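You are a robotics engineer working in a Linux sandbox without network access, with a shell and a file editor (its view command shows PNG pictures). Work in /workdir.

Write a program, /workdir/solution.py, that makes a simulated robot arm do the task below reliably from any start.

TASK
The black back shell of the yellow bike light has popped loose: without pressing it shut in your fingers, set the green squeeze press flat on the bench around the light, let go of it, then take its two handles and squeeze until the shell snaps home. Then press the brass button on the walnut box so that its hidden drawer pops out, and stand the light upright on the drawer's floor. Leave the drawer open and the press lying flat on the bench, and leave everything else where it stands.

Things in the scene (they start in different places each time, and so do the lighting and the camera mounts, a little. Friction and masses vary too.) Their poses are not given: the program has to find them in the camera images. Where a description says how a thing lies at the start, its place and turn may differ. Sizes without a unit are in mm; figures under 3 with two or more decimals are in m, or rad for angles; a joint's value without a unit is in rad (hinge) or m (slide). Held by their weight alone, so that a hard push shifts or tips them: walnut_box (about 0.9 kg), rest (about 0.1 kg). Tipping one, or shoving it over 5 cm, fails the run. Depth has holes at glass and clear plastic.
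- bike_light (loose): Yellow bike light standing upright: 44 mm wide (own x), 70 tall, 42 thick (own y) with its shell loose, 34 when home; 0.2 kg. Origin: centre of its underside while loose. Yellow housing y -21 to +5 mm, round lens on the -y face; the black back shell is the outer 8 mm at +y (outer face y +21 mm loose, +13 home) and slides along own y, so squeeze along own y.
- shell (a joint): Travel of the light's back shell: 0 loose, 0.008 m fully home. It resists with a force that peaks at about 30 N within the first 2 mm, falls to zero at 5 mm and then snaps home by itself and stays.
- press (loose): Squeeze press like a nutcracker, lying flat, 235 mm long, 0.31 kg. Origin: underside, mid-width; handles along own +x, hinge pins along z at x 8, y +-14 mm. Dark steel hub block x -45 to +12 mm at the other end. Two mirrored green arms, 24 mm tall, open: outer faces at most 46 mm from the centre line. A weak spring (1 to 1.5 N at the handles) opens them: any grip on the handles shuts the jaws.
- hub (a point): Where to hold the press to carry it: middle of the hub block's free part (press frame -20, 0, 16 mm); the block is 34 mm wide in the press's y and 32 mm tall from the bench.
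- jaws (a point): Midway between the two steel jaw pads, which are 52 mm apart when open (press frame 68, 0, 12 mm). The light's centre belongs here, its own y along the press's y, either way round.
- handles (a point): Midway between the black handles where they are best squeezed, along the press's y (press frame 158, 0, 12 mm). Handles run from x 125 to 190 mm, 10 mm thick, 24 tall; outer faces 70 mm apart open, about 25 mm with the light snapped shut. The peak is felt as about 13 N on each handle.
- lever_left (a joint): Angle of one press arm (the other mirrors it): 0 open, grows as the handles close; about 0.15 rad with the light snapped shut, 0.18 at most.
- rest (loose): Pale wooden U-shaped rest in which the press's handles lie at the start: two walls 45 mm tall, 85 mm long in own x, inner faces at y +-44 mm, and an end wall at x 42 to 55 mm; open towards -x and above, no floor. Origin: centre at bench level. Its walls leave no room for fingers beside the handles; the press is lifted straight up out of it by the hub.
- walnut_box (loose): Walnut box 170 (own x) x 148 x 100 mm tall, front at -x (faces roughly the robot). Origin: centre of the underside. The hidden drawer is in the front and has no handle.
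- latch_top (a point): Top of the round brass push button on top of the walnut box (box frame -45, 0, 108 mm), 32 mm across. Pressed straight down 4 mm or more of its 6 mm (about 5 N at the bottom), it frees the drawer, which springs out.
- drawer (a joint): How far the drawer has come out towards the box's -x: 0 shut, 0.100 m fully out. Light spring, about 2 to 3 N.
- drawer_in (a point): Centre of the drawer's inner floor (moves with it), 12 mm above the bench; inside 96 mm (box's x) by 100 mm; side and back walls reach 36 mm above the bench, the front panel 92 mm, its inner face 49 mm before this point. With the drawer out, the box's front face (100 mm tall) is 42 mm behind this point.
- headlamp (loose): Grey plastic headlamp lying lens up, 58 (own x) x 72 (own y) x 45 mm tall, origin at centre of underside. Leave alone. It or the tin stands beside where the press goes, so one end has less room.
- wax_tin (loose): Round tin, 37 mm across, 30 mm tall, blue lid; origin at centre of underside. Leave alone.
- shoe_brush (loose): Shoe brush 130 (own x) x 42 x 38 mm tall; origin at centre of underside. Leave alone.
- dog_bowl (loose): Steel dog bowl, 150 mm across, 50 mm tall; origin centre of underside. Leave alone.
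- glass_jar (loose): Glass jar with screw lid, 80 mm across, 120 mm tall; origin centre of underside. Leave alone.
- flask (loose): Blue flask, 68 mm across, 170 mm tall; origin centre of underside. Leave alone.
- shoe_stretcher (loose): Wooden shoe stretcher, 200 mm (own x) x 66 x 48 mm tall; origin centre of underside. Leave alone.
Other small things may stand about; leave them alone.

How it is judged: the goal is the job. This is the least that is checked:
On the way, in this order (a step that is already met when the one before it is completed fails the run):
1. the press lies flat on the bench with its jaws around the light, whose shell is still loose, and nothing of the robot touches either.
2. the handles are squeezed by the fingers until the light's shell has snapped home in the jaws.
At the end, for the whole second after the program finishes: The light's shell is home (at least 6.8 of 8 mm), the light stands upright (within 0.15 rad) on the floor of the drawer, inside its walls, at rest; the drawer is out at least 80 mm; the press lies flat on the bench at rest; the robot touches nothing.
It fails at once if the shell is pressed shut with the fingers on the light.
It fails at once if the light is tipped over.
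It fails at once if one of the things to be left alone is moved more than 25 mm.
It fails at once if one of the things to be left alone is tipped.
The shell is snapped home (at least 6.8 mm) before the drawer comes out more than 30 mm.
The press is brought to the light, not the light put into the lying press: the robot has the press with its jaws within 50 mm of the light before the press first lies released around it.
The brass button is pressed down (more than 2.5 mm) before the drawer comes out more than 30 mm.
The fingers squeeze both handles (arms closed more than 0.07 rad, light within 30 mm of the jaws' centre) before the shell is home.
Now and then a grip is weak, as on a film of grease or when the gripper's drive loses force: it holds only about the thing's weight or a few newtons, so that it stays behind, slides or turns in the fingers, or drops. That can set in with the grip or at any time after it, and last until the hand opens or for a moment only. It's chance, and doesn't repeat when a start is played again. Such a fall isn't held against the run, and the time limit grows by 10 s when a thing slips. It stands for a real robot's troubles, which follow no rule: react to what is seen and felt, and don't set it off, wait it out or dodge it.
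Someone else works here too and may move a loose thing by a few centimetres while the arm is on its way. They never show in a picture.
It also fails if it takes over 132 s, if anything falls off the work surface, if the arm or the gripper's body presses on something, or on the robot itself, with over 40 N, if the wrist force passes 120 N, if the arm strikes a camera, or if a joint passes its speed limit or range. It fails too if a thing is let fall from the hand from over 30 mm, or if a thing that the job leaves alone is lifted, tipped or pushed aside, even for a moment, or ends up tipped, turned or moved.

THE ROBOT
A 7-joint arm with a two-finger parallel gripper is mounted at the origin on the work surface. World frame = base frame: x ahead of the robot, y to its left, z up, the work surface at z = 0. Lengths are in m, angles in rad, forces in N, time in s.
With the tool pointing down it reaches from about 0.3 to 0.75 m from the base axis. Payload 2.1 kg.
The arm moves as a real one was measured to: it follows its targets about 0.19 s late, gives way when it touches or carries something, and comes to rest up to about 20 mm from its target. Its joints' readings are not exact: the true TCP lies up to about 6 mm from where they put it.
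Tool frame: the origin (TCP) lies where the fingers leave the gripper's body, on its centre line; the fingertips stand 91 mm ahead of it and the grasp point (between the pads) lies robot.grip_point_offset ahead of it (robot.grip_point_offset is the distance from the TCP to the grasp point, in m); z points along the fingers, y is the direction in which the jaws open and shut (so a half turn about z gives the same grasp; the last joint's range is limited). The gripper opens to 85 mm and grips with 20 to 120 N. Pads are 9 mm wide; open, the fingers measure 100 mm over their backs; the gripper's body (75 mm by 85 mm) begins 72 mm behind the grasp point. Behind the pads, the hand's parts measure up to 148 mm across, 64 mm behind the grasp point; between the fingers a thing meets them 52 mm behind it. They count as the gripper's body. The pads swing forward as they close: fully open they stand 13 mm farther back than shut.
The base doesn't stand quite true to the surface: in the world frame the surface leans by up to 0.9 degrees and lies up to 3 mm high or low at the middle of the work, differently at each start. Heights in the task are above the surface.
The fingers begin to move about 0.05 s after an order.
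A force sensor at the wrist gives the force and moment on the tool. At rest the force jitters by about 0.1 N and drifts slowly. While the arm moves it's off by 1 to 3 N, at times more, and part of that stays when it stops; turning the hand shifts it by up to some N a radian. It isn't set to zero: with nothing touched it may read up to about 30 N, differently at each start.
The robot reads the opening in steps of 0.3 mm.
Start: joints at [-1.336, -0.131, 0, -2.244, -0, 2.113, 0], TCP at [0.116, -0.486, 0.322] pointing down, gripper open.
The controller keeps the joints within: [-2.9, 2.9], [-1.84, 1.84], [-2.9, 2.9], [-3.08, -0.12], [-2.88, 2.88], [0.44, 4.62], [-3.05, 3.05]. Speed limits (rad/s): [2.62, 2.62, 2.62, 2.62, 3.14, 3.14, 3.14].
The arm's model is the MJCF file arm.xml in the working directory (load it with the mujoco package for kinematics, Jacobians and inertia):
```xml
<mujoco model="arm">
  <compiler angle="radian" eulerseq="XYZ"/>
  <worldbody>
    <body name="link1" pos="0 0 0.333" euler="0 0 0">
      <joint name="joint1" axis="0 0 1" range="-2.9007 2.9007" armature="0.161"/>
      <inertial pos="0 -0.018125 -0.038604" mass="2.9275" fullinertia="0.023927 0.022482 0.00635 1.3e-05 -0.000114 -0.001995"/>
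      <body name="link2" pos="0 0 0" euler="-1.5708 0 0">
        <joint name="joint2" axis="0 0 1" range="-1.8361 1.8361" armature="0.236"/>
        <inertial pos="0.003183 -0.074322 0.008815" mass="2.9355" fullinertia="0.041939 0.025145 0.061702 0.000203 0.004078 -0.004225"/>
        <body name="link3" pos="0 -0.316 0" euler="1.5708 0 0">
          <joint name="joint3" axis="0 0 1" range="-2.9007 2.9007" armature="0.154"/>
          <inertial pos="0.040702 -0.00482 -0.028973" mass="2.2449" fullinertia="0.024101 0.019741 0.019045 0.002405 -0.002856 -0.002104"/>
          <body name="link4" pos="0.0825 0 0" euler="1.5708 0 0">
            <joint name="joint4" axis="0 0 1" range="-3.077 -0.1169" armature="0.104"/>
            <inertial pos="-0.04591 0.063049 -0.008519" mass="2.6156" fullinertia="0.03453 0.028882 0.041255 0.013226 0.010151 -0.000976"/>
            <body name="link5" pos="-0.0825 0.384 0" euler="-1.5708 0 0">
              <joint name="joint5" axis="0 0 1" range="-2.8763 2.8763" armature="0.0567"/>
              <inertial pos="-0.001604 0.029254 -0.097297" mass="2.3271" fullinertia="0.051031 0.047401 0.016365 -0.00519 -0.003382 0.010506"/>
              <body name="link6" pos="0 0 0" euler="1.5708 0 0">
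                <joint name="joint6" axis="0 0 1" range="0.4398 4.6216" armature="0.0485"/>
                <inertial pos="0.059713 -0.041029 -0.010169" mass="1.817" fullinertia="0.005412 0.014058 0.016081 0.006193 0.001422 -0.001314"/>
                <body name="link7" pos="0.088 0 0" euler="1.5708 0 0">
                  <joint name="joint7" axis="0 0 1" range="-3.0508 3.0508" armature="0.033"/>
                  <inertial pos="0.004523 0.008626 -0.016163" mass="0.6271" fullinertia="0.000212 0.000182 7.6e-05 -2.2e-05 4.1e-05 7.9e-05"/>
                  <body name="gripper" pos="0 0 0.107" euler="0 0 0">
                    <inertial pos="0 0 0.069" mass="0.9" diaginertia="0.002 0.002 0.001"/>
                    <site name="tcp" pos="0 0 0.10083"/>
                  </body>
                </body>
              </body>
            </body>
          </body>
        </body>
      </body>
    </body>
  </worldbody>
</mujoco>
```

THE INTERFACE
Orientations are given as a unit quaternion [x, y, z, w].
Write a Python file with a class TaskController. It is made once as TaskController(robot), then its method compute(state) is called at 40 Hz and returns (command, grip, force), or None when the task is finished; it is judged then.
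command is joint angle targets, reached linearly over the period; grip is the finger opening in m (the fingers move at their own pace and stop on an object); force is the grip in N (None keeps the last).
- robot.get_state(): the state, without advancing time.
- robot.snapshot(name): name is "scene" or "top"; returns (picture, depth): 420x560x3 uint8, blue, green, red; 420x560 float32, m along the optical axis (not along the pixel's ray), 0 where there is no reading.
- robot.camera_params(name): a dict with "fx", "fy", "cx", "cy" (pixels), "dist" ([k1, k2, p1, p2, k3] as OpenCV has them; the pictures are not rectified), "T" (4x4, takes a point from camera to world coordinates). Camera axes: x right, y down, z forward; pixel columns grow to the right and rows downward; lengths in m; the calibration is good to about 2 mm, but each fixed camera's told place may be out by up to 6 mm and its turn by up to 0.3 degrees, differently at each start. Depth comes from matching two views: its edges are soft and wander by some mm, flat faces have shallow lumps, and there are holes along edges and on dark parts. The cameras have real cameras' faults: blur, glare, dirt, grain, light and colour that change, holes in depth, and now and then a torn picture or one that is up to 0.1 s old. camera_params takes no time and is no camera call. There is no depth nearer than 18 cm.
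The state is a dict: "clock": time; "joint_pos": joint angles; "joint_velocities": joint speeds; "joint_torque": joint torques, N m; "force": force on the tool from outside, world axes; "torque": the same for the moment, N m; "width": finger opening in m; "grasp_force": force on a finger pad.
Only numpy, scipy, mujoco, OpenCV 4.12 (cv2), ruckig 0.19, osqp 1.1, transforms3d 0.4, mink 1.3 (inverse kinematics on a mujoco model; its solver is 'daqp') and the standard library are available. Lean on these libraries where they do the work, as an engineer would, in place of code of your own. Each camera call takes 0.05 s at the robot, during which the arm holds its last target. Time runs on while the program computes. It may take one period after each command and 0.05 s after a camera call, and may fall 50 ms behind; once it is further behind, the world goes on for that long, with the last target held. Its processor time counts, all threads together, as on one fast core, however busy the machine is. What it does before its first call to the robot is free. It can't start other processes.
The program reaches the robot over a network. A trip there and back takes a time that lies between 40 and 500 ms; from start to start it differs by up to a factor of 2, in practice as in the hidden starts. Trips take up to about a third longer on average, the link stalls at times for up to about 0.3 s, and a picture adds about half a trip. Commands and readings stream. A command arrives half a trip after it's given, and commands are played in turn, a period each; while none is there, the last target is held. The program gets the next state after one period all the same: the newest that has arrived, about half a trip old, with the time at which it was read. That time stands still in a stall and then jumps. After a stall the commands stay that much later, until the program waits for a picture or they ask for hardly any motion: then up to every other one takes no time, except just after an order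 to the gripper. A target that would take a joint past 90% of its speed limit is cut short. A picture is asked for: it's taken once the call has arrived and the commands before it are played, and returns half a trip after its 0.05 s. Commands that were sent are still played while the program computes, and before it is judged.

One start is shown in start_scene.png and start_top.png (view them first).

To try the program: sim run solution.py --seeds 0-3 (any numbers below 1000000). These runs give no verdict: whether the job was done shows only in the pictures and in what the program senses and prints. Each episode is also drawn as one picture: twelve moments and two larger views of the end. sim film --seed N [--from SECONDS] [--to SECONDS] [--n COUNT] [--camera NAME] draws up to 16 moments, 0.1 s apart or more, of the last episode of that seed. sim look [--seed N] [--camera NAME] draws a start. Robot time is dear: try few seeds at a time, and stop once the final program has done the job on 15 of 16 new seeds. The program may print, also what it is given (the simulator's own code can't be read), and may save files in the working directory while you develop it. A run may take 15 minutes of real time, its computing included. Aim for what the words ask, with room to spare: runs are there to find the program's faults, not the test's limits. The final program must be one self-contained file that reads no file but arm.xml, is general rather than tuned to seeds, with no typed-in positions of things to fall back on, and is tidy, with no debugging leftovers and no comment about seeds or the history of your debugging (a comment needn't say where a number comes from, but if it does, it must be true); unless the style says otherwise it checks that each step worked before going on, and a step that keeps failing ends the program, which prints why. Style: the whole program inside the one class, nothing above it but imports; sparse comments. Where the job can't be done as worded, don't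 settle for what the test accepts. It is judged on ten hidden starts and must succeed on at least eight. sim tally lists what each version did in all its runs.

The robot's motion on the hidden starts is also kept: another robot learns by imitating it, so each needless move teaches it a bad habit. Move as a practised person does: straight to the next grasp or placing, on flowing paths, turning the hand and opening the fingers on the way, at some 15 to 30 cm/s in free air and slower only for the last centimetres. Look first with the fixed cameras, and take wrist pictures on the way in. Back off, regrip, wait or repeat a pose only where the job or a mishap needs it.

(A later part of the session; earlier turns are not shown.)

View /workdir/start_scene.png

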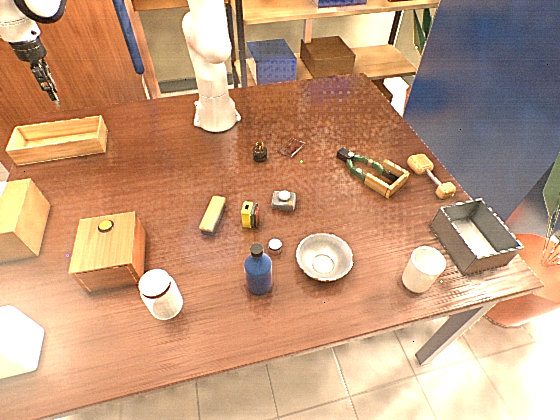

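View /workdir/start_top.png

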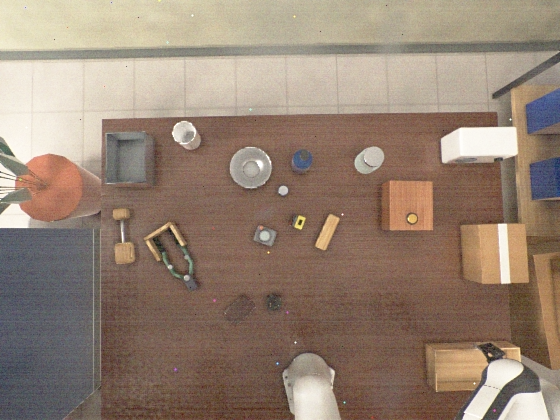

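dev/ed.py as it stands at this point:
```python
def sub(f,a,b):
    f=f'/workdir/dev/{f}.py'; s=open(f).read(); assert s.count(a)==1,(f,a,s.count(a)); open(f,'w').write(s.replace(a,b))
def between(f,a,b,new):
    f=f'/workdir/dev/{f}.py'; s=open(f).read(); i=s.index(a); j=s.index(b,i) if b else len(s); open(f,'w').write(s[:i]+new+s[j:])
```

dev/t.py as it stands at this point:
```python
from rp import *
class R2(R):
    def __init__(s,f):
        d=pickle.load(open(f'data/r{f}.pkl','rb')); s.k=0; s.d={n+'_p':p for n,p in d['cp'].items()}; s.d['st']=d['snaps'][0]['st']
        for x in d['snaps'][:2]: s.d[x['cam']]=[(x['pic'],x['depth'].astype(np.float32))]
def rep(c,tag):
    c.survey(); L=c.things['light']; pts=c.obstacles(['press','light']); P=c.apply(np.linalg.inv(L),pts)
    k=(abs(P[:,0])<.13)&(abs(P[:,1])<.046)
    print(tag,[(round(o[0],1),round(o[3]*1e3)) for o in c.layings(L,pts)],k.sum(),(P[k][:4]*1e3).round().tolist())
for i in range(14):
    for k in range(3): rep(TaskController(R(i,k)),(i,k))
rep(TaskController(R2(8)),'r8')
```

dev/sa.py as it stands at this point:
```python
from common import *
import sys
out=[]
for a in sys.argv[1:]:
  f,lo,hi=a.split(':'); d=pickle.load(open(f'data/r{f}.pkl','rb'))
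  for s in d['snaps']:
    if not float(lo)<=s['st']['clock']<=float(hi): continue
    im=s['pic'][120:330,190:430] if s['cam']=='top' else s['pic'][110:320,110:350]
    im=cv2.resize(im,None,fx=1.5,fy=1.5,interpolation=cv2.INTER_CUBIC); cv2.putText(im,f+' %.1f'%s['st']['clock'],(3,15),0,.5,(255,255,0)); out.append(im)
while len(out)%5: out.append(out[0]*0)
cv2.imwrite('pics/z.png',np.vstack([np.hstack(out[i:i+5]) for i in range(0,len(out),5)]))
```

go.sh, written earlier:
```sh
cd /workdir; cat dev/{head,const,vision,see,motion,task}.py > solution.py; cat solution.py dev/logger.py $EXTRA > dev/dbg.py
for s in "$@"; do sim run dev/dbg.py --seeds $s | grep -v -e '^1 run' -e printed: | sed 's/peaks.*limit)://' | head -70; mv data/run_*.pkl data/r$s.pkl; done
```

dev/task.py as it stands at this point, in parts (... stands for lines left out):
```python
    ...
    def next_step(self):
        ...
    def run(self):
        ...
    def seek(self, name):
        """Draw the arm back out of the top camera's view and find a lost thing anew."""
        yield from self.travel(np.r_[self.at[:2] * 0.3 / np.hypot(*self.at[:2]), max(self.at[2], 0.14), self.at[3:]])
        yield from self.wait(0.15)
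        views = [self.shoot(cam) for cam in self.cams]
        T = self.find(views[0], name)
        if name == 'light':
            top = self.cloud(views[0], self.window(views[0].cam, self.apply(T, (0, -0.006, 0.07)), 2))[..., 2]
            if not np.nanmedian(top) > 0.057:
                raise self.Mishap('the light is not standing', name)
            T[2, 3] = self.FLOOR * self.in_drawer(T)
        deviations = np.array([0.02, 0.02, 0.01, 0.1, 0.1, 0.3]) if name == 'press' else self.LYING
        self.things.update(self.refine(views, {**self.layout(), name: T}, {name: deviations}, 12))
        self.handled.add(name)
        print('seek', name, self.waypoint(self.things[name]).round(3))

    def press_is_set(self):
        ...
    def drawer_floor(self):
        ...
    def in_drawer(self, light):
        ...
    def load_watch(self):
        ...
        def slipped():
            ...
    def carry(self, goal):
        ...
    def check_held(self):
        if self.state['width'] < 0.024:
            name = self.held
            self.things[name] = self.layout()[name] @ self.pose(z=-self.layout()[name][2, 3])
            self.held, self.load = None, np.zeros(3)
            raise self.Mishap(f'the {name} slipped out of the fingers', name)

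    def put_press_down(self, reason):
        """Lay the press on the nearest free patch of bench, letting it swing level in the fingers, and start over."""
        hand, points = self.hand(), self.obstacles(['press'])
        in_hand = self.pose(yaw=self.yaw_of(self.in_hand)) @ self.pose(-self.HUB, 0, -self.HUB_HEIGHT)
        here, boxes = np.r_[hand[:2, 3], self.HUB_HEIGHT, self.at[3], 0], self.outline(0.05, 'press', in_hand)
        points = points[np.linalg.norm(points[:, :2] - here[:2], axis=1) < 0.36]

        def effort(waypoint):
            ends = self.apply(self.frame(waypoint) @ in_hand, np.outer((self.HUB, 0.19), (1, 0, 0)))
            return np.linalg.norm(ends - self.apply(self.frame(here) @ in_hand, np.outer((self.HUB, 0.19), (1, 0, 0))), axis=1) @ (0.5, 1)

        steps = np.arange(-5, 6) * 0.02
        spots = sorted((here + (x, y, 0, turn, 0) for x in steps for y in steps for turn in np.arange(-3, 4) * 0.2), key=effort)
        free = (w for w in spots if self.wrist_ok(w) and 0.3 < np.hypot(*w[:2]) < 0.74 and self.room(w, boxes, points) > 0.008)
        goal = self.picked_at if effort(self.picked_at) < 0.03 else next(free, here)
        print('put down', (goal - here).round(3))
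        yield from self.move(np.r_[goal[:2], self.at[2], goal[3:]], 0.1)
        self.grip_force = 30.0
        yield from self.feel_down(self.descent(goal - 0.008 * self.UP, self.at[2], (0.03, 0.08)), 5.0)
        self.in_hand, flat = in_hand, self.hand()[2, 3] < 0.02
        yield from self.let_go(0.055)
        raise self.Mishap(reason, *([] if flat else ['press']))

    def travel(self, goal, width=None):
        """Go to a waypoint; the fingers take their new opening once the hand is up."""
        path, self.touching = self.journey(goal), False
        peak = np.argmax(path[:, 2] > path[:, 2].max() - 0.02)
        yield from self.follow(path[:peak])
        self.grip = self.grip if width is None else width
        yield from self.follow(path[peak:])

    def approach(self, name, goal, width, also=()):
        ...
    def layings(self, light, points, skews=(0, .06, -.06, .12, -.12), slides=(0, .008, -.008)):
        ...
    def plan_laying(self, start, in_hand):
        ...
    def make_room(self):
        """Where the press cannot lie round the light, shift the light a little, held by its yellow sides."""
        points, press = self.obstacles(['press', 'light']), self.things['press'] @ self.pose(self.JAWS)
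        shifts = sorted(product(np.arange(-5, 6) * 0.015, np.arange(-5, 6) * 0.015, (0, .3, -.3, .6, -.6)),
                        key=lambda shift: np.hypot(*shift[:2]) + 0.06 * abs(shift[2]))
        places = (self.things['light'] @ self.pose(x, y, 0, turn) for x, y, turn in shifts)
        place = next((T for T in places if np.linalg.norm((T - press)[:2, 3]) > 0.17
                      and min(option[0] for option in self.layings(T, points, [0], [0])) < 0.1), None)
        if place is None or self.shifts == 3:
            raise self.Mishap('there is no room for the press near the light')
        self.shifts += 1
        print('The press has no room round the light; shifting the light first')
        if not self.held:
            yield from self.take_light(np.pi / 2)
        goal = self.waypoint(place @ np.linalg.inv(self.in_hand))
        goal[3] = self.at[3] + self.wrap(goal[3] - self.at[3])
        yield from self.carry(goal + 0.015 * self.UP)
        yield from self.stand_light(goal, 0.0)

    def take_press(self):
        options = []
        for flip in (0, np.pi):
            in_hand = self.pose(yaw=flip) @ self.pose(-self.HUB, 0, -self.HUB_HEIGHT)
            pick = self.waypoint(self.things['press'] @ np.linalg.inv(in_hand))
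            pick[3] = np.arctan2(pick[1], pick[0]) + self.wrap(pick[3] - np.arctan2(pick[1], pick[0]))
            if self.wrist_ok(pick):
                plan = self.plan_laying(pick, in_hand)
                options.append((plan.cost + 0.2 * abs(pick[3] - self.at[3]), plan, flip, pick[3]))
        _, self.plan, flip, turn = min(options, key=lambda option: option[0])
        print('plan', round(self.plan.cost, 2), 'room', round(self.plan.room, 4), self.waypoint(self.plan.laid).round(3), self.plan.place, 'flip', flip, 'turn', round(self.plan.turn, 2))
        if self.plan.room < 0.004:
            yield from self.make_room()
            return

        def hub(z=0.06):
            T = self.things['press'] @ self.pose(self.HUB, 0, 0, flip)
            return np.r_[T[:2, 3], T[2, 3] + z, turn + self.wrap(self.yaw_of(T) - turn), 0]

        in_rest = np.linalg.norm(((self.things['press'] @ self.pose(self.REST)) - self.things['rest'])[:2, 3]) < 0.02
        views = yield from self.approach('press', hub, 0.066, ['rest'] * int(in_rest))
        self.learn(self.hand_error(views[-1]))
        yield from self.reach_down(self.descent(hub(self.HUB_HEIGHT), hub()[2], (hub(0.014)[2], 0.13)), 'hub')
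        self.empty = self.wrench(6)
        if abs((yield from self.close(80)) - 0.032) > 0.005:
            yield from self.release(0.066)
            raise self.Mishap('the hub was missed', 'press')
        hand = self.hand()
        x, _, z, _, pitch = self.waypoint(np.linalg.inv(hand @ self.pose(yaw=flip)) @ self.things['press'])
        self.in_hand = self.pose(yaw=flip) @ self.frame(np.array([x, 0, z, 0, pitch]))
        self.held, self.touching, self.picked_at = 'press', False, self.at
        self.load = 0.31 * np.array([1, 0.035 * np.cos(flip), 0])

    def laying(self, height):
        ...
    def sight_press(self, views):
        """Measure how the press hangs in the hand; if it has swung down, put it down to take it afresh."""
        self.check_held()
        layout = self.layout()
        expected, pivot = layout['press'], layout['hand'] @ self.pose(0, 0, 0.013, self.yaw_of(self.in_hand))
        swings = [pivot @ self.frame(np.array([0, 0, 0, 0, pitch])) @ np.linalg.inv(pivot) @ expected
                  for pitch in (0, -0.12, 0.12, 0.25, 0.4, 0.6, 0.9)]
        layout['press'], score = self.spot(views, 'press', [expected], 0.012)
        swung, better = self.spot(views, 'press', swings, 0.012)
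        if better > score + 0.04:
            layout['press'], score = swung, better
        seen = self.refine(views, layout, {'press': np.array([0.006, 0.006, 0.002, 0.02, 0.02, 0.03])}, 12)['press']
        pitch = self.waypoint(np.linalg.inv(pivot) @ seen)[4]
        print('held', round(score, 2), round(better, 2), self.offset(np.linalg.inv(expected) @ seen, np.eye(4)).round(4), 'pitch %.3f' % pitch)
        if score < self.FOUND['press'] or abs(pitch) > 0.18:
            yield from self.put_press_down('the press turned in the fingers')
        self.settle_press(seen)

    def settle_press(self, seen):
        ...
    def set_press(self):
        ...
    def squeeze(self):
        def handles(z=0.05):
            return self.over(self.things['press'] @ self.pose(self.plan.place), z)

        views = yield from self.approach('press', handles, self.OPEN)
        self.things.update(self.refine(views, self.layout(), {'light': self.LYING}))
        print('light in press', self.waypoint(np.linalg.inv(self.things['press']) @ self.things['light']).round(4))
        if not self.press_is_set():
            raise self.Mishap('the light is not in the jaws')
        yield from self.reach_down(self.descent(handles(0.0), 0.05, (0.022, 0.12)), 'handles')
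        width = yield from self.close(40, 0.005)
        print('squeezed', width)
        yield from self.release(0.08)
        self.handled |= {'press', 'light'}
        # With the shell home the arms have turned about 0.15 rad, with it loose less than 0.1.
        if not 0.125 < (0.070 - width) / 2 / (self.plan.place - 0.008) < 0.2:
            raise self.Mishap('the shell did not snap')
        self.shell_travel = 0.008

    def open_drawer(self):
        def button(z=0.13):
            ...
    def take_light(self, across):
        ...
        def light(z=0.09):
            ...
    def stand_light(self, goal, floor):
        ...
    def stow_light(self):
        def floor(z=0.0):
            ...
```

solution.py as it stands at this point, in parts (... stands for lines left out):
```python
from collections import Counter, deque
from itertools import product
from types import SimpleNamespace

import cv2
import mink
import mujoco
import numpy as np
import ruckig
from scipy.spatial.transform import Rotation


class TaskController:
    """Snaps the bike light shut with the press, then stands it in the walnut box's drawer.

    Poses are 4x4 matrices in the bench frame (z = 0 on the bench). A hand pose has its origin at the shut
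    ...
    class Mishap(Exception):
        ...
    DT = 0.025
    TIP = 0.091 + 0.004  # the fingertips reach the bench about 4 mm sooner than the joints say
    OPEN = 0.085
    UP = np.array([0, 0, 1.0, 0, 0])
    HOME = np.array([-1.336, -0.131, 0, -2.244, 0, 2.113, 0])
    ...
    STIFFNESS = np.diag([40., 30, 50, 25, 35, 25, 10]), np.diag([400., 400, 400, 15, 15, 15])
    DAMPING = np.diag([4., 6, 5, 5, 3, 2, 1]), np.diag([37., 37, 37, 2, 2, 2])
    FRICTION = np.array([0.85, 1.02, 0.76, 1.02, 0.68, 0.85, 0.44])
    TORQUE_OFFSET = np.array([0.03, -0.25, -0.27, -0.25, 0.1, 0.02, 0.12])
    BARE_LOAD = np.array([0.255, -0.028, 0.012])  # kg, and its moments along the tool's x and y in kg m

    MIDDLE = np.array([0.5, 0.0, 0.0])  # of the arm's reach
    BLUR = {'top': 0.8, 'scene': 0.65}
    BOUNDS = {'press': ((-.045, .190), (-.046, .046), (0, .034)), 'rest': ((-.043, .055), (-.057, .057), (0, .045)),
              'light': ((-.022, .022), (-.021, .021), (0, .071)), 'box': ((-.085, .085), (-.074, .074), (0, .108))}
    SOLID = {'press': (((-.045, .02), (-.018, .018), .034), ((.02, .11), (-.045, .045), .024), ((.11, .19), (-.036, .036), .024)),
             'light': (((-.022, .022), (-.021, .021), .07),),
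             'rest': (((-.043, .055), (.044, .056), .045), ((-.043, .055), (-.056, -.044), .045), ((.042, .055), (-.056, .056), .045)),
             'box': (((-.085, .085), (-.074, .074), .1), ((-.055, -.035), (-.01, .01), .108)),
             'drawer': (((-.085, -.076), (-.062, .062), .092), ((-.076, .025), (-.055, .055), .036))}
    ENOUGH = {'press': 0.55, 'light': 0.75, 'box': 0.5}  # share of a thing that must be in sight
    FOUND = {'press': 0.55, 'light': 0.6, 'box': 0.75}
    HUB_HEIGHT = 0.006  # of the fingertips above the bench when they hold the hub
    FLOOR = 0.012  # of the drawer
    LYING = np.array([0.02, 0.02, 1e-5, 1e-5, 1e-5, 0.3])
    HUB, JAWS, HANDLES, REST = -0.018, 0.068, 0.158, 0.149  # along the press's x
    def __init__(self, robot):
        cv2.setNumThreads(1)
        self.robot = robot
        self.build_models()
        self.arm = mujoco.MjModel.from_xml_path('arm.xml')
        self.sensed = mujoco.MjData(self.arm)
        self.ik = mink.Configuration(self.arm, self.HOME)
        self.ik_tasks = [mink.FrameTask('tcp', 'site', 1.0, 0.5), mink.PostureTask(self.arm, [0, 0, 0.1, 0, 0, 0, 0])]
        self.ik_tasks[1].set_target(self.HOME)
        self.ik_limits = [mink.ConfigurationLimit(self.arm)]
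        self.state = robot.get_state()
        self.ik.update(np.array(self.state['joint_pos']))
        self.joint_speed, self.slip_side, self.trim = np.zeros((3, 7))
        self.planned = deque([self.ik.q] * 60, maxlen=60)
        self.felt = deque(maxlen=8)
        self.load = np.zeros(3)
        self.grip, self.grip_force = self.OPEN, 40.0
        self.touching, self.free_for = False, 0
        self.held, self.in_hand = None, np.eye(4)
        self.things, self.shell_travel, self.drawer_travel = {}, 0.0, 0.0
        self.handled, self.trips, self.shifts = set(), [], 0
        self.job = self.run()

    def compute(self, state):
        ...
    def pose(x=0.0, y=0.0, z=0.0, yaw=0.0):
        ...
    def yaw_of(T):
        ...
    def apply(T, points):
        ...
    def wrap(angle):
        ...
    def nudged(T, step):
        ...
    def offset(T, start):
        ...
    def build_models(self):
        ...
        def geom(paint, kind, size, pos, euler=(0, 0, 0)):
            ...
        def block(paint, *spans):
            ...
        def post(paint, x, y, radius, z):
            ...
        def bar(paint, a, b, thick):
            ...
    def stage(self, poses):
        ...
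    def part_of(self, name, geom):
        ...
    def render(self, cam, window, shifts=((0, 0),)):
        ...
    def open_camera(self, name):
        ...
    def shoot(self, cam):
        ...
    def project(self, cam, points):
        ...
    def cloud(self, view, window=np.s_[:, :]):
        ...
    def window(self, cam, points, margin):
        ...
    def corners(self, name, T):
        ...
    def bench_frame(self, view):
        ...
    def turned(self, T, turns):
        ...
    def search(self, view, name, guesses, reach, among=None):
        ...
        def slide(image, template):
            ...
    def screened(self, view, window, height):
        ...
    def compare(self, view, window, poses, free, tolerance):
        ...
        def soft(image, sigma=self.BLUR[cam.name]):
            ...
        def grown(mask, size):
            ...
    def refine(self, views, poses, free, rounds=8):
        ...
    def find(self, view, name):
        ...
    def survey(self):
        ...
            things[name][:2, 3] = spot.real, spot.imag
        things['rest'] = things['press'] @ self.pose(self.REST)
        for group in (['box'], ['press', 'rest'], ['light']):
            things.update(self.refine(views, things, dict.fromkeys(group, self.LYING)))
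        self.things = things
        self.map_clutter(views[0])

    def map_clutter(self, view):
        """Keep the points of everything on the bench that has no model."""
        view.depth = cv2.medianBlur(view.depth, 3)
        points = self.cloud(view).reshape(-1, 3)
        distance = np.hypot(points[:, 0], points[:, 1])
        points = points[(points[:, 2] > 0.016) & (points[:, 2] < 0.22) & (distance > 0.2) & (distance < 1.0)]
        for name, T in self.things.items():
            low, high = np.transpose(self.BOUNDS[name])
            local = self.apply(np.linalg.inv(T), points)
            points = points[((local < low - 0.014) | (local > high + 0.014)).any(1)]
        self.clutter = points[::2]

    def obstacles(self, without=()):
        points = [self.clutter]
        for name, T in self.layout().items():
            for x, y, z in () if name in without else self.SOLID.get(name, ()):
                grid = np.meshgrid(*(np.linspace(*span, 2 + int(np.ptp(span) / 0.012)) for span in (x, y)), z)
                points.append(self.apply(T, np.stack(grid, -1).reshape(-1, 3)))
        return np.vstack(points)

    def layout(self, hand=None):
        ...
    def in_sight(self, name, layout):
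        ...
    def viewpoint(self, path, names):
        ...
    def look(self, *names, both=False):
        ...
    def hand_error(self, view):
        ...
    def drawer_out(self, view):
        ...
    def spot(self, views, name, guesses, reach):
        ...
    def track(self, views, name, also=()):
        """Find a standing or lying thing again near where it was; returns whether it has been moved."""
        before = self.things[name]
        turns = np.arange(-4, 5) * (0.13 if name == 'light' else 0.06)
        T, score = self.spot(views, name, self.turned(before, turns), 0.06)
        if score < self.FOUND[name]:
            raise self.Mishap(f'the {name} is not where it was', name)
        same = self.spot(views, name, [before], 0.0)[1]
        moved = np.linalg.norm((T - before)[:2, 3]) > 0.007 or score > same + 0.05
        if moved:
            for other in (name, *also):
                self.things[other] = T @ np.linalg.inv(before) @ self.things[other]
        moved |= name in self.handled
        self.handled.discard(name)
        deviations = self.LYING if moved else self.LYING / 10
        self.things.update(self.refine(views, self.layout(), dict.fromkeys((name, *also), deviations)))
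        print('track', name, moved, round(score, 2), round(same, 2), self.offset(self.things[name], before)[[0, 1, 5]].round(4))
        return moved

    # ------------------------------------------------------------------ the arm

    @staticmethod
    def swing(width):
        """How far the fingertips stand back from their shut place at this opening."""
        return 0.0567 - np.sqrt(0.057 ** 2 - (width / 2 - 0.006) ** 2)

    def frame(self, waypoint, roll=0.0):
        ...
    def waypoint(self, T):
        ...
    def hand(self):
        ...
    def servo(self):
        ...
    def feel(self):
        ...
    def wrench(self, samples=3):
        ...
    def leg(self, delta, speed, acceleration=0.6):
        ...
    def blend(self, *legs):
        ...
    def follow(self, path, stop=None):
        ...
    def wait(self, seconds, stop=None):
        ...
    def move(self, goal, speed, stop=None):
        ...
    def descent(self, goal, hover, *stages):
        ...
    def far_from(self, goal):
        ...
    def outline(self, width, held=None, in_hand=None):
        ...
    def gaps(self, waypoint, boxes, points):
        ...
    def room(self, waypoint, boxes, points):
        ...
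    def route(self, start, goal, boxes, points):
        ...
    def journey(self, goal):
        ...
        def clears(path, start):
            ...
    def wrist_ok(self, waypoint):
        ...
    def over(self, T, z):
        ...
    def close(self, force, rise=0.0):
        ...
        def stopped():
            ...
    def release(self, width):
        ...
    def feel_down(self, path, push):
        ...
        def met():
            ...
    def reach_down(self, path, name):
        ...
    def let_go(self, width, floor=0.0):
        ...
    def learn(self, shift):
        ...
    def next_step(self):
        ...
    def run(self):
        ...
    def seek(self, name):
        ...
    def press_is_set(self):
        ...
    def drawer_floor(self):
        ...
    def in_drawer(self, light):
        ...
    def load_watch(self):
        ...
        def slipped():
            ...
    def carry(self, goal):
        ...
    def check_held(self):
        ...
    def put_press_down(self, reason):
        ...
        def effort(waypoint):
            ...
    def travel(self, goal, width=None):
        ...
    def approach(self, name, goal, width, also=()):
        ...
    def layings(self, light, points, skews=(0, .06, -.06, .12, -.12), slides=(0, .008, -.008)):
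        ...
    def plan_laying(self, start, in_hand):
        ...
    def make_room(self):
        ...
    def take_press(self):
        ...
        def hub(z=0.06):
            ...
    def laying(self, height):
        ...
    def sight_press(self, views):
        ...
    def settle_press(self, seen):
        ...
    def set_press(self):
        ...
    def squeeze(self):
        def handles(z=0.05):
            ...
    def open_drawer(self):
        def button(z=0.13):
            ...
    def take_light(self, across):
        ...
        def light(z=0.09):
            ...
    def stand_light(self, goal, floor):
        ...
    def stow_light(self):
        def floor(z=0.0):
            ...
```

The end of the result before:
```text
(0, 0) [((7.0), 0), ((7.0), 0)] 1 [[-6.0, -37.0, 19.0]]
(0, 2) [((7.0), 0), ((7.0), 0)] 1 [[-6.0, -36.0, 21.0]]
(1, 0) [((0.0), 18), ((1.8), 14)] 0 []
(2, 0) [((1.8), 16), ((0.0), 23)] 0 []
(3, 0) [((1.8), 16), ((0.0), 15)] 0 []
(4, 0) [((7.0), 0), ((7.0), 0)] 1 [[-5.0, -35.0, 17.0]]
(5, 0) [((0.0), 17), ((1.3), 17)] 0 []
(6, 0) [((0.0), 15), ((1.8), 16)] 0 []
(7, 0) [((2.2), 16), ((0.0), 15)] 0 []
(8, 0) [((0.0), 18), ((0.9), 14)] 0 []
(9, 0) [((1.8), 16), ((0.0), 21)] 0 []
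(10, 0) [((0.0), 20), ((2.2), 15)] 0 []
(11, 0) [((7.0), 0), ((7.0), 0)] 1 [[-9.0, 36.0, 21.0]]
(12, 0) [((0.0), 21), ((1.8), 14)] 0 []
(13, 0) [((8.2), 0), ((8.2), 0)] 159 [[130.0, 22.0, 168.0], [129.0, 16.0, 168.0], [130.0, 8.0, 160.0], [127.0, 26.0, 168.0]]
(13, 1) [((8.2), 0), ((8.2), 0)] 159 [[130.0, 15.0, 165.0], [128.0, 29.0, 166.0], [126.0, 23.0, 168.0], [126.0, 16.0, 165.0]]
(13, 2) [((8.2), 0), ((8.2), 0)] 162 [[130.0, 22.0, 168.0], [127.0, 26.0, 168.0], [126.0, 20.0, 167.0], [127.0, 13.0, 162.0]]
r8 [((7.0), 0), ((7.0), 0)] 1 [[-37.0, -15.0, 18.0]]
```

```bash
cd /workdir/dev; export OMP_NUM_THREADS=1 OPENBLAS_NUM_THREADS=1; python - <<'E'
from ed import *
between('see',"    def map_clutter","    def obstacles","""    def map_clutter(self, view):
        \"\"\"Keep the points of everything on the bench that has no model; under the arm the old map stands.\"\"\"
        points = self.cloud(view)
        arm = cv2.dilate((points[..., 2] > 0.2).astype(np.uint8), np.ones((13, 13))) > 0
        u, v = np.clip(self.project(view.cam, self.clutter), 0, (559, 419)).astype(int).T
        points = np.vstack([points[~arm], self.clutter[arm[v, u]]])
        distance = np.hypot(points[:, 0], points[:, 1])
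        points = points[(points[:, 2] > 0.016) & (distance > 0.2) & (distance < 1.0)]
        for name, T in self.layout().items():
            low, high = np.transpose(self.BOUNDS[name])
            local, margin = self.apply(np.linalg.inv(T), points), 0.016 if name in ('press', 'rest') else 0.026
            points = points[((local < low - margin) | (local > high + margin)).any(1)]
        neighbours = cKDTree(points[:, :2]).query_ball_point(points[::2, :2], 0.009, return_length=True)
        self.clutter = points[::2][neighbours > 5]

""")
sub('head',"from scipy.spatial.t","from scipy.spatial import cKDTree\nfrom scipy.spatial.t")
sub('const',"(0, .108))}","(0, .108)),\n              'drawer': ((-.085, .025), (-.062, .062), (0, .092)), 'hand': ((-.02, .02), (-.074, .074), (0, .2))}")
sub('const',"        self.job =","        self.clutter = np.zeros((1, 3))\n        self.job =")
sub('task',"""        deviations = np.array([0.02, 0.02, 0.01, 0.1, 0.1, 0.3]) if name == 'press' else self.LYING
        self.things.update(self.refine(views, {**self.layout(), name: T}, {name: deviations}, 12))
""","""        deviations = self.LYING
        if name == 'press':
            # A fallen press may lean on something, with its lowest corner on the bench.
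            leanings = [T @ self.frame(np.array([0, 0, 0, 0, pitch]), roll)
                        for pitch in (0, -0.1, -0.2, 0.1, 0.2) for roll in (0, .25, -.25, .5, -.5)]
            leanings = [self.pose(z=-self.apply(L, self.PRESS_FEET)[:, 2].min()) @ L for L in leanings]
            hits = [[self.search(view, name, [L], 0.015) for view in views] for L in leanings]
            T = min(hits, key=lambda pair: np.linalg.norm((pair[0][0] - pair[1][0])[:2, 3]) * 10 - pair[0][1] - pair[1][1])[0][0]
            deviations = np.array([0.02, 0.02, 0.01, 0.1, 0.1, 0.3])
        self.things.update(self.refine(views, {**self.layout(), name: T}, {name: deviations}, 16))
        self.map_clutter(views[0])
""")
sub('const',"    ENOUGH =","    PRESS_FEET = [(x, s * y, 0) for x, y in ((-.045, .017), (.07, .044), (.19, .035)) for s in (1, -1)]\n    ENOUGH =")
between('task',"    def put_press_down","    def travel","""    def put_press_down(self, reason, trailing=False):
        \"\"\"Lay the press on the nearest free patch of bench, letting it swing level in the fingers, and start over.

        Trailing handles are only drawn along the bench where nothing is in their way; else it goes down where it is.
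        \"\"\"
        in_hand = self.pose(yaw=np.round(self.yaw_of(self.in_hand) / np.pi) * np.pi) @ self.pose(-self.HUB, 0, -self.HUB_HEIGHT)
        here, boxes = np.r_[self.at[:2], self.HUB_HEIGHT, self.at[3], 0], self.outline(0.055, 'press', in_hand)
        points = self.obstacles(['press'])
        points = points[np.linalg.norm(points[:, :2] - here[:2], axis=1) < 0.36]
        tip = self.apply(in_hand, (0.19, 0, 0))[0]

        def effort(w):
            return np.linalg.norm((w - here)[:2]) + abs(complex(*(w - here)[:2]) + tip * (np.exp(1j * w[3]) - np.exp(1j * here[3])))

        def free(w):
            return (self.wrist_ok(w) and 0.3 < np.hypot(*w[:2]) < 0.74 and self.room(w, boxes, points) > 0.006
                    and not (trailing and any(self.room(way, boxes[-2:], points) <= 0 for way in np.linspace(here, w, 6))))

        steps = np.arange(-6, 7) * 0.02
        spots = sorted((here + (x, y, 0, turn, 0) for x, y, turn in product(steps, steps, np.arange(-3, 4) * 0.2)), key=effort)
        goal = self.picked_at if effort(self.picked_at) < 0.03 and trailing else next(filter(free, spots), here)
        print('put down', (goal - here).round(3))
        above = np.r_[goal[:2], self.at[2], goal[3:]]
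        yield from self.move(above, 0.1) if trailing else self.travel(above)
        self.grip_force = 30.0
        yield from self.feel_down(self.descent(goal - 0.008 * self.UP, self.at[2], (0.03, 0.08)), 5.0)
        self.in_hand = in_hand
        yield from self.let_go(0.06)
        raise self.Mishap(reason, *([] if goal is self.picked_at else ['press']))

""")
between('task',"        swings = [pivot","        layout['press'], score","""        swings = [pivot @ self.frame(np.array([0, 0, 0, 0, pitch]), roll) @ np.linalg.inv(pivot) @ expected for pitch, roll in
                  ((-.12, 0), (.12, 0), (.25, 0), (.4, 0), (.6, 0), (0, .3), (0, -.3), (0, .6), (0, -.6))]
""")
sub('task',"""        pitch = self.waypoint(np.linalg.inv(pivot) @ seen)[4]
""","""        _, pitch, roll = Rotation.from_matrix(pivot[:3, :3].T @ seen[:3, :3]).as_euler('ZYX')
""")
sub('task',"""abs(pitch) > 0.18:
            yield from self.put_press_down('the press turned in the fingers')""","""abs(pitch) > 0.18 or abs(roll) > 0.1:
            yield from self.put_press_down('the press turned in the fingers', pitch > 0.18)""")
sub('task',"if abs((yield from self.close(80)) - 0.032) > 0.005:","if not 0.026 < (yield from self.close(80)) < 0.047:")
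sub('task',"""            return self.over(self.things['press'] @ self.pose(self.plan.place), z)
""","""            return self.over(self.things['press'] @ self.pose(self.plan.place), z)

        def room(place):
            return self.room(self.over(self.things['press'] @ self.pose(place), 0), self.outline(self.OPEN), self.obstacles(['press']))
""")
sub('task',"""        yield from self.reach_down(self.descent(handles(0.0), 0.05, (0.022, 0.12)), 'handles')
""","""        try:
            yield from self.reach_down(self.descent(handles(0.0), 0.05, (0.022, 0.12)), 'handles')
        except self.Mishap:
            self.plan.place = max((x for x in (0.132, 0.158, 0.184) if abs(x - self.plan.place) > 0.012), key=room)
            raise
""")
sub('task',"""        if place is None or self.shifts == 3:
""","""        if place is None or self.shifts == 3:
""")
sub('task',"if np.linalg.norm((T - press)[:2, 3]) > 0.17\n","if self.room(self.waypoint(T), [((-.022, .022), (-.022, .022), 0)], press) > 0.012\n")
sub('task',"self.obstacles(['press', 'light']), self.things['press'] @ self.pose(self.JAWS)","self.obstacles(['press', 'light']), self.obstacles(['light'])")
E
sed -i 's/points, press = self.obstacles/points, with_press = self.obstacles/; s/0)\], press) > 0.012/0)], with_press) > 0.012/' task.py
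cd ..; python dev/t.py | sed 's/np.float64//g' | awk '/\] [1-9]/ || /, 0\) \[/'; F="grep -v -e look -e track -e hand.error"; echo "('press',62,9999,.03395)" > dev/weak.txt; EXTRA=dev/weak.py bash dev/go.sh 8 | $F;  echo "('press',70,10,.04)" > dev/weak.txt; EXTRA=dev/weak.py bash dev/go.sh 9 | $F; python dev/sa.py 8:0:.5 8:8:30 9:0:.5 9:9:40
```

View /workdir/pics/z.png

```text
(0, 0) [((2.5), 18), ((0.0), 17)] 0 []
(1, 0) [((0.0), 18), ((1.8), 14)] 0 []
(2, 0) [((1.8), 14), ((0.0), 21)] 0 []
(3, 0) [((1.8), 16), ((0.0), 15)] 0 []
(4, 0) [((0.0), 17), ((2.1), 15)] 0 []
(5, 0) [((0.0), 17), ((1.8), 17)] 0 []
(6, 0) [((0.0), 18), ((1.8), 16)] 0 []
(7, 0) [((3.0), 17), ((0.8), 12)] 1 [[86.0, 45.0, 18.0]]
(8, 0) [((0.0), 17), ((0.9), 15)] 0 []
(9, 0) [((1.8), 12), ((0.0), 21)] 0 []
(10, 0) [((0.0), 20), ((2.2), 15)] 0 []
(11, 0) [((3.0), 16), ((0.8), 14)] 1 [[90.0, 45.0, 18.0]]
(12, 0) [((0.0), 21), ((1.8), 14)] 0 []
(13, 0) [((8.2), 0), ((8.2), 0)] 152 [[129.0, 26.0, 171.0], [129.0, 19.0, 168.0], [129.0, 12.0, 166.0], [130.0, 31.0, 159.0]]
(13, 1) [((8.2), 0), ((8.2), 0)] 152 [[130.0, 29.0, 171.0], [130.0, 15.0, 165.0], [128.0, 28.0, 165.0], [125.0, 23.0, 173.0]]
(13, 2) [((8.2), 0), ((8.2), 0)] 153 [[130.0, 22.0, 168.0], [129.0, 16.0, 167.0], [127.0, 26.0, 167.0], [126.0, 20.0, 170.0]]
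seed 8: ran (98.88 s, 7.38 s of it while the program computed)
   {'wrist_N': 14.09, 'joint_speed': 0.48}
    plan 1.4 room 0.0148 [-0.068  0.004  0.    -0.06  -0.   ] 0.173 flip 0 turn 0.53
    WEAK at 9.7
    held 0.78 0.78 [-0.0043 -0.0017 -0.0064 -0.0033  0.4336 -0.0136] pitch 0.436
    put down [0. 0. 0. 0. 0.]
    14.9 s, set_press: the press turned in the fingers
    seek press [0.407 0.036 0.028 0.476 0.011]
    plan 0.07 room 0.0242 [-0.068  0.     0.     0.    -0.   ] 0.158 flip 0 turn 0.59
    22.9 s, set_press: the hub was missed
    seek press [ 0.421  0.039  0.018  0.595 -0.182]
    plan 1.51 room 0.0129 [-0.068  0.004  0.    -0.06  -0.   ] 0.158 flip 0 turn 0.53
    held 0.84 0.78 [ 0.0047 -0.0038 -0.0025 -0.0169 -0.1114 -0.0315] pitch -0.292
    put down [-0.04  0.04  0.    0.    0.  ]
    35.7 s, set_press: the press turned in the fingers
    seek press [ 0.383  0.078  0.011  0.706 -0.096]
    plan 7.07 room 0.0 [-0.068  0.     0.     0.    -0.   ] 0.158 flip 0 turn 0.59
    The press has no room round the light; shifting the light first
    light width 0.042681
    landed True -0.0
    plan 2.13 room 0.0167 [ 0.068 -0.     0.     3.142 -0.   ] 0.158 flip 0 turn -2.85
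    held 0.77 0.77 [ 0.0053 -0.0041  0.0007 -0.329   0.031   0.0854] pitch -0.050
    put down [ 0.1  -0.06  0.    0.6   0.  ]
    58.4 s, set_press: the press turned in the fingers
    seek press [ 0.531 -0.01   0.001  0.455  0.001]
    plan 1.11 room 0.0136 [-0.06  0.    0.    0.   -0.  ] 0.158 flip 0 turn 0.29
    held 0.82 0.7 [ 0.0023  0.0008  0.0006 -0.0045 -0.0138  0.0057] pitch -0.011
    landed True 0.0005
    light in press [ 0.0635  0.0029  0.     -0.0845  0.    ]
    76.1 s, squeeze: a finger came down on something at the handles
    light in press [ 0.0597  0.0028  0.     -0.0153  0.    ]
    squeezed 0.031229999999999997
    button True 0.1004
    drawer 0.10183967850273574
    light width 0.030188999999999997
    landed True 0.0116
    final 0.71 [-0.0039  0.0028] 0.09959081066965943
seed 9: ran (63.73 s, 6.56 s of it while the program computed)
   {'wrist_N': 12.87, 'joint_speed': 0.45}
    plan 0.6 room 0.014 [ 0.068 -0.     0.     3.142 -0.   ] 0.173 flip 0 turn -0.54
    WEAK at 7.6
    9.0 s, set_press: the press slipped out of the fingers
    seek press [ 0.407 -0.089  0.015 -0.616 -0.11 ]
    plan 1.4 room 0.0132 [ 0.068  0.004  0.    -3.082 -0.   ] 0.158 flip 0 turn -0.48
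    held 0.79 0.79 [ 0.0058  0.0097  0.0007  0.5159  0.0568 -0.0557] pitch -0.041
    put down [-0.06 -0.1   0.    0.    0.  ]
    21.8 s, set_press: the press turned in the fingers
    seek press [ 0.368 -0.092  0.014 -0.544 -0.128]
    plan 1.23 room 0.0134 [ 0.068  0.004  0.    -3.082 -0.   ] 0.158 flip 0 turn -0.48
    held 0.78 0.78 [ 1.000e-03  8.600e-03  2.000e-04  3.935e-01  8.640e-02 -7.550e-02] pitch -0.027
    put down [-0.08 -0.06  0.   -0.2   0.  ]
    34.2 s, set_press: the press turned in the fingers
    seek press [ 0.333 -0.053  0.007 -0.738 -0.129]
    plan 1.99 room 0.0163 [ 0.068  0.008  0.    -3.022 -0.   ] 0.158 flip 0 turn -0.42
    held 0.86 0.82 [ 0.0042  0.0029  0.0017  0.0169 -0.0014 -0.0067] pitch -0.128
    put down [-0.02  0.    0.   -0.6   0.  ]
    46.4 s, set_press: the light was moved to where the press has no room
    seek press [ 0.372  0.     0.007 -1.065 -0.131]
    plan 3.77 room 0.0151 [-0.06   0.007  0.    -0.12  -0.   ] 0.158 flip 3.141592653589793 turn 0.14
    held 0.75 0.72 [ 0.0046 -0.0015 -0.0001 -0.012  -0.0208  0.024 ] pitch -0.149
    put down [-0.08  0.04  0.    0.6   0.  ]
    62.2 s, set_press: the light was moved to where the press has no room
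    Giving up: set_press keeps failing
seed 9 drawn, picture: /workdir/pics/film_46_9.png
```

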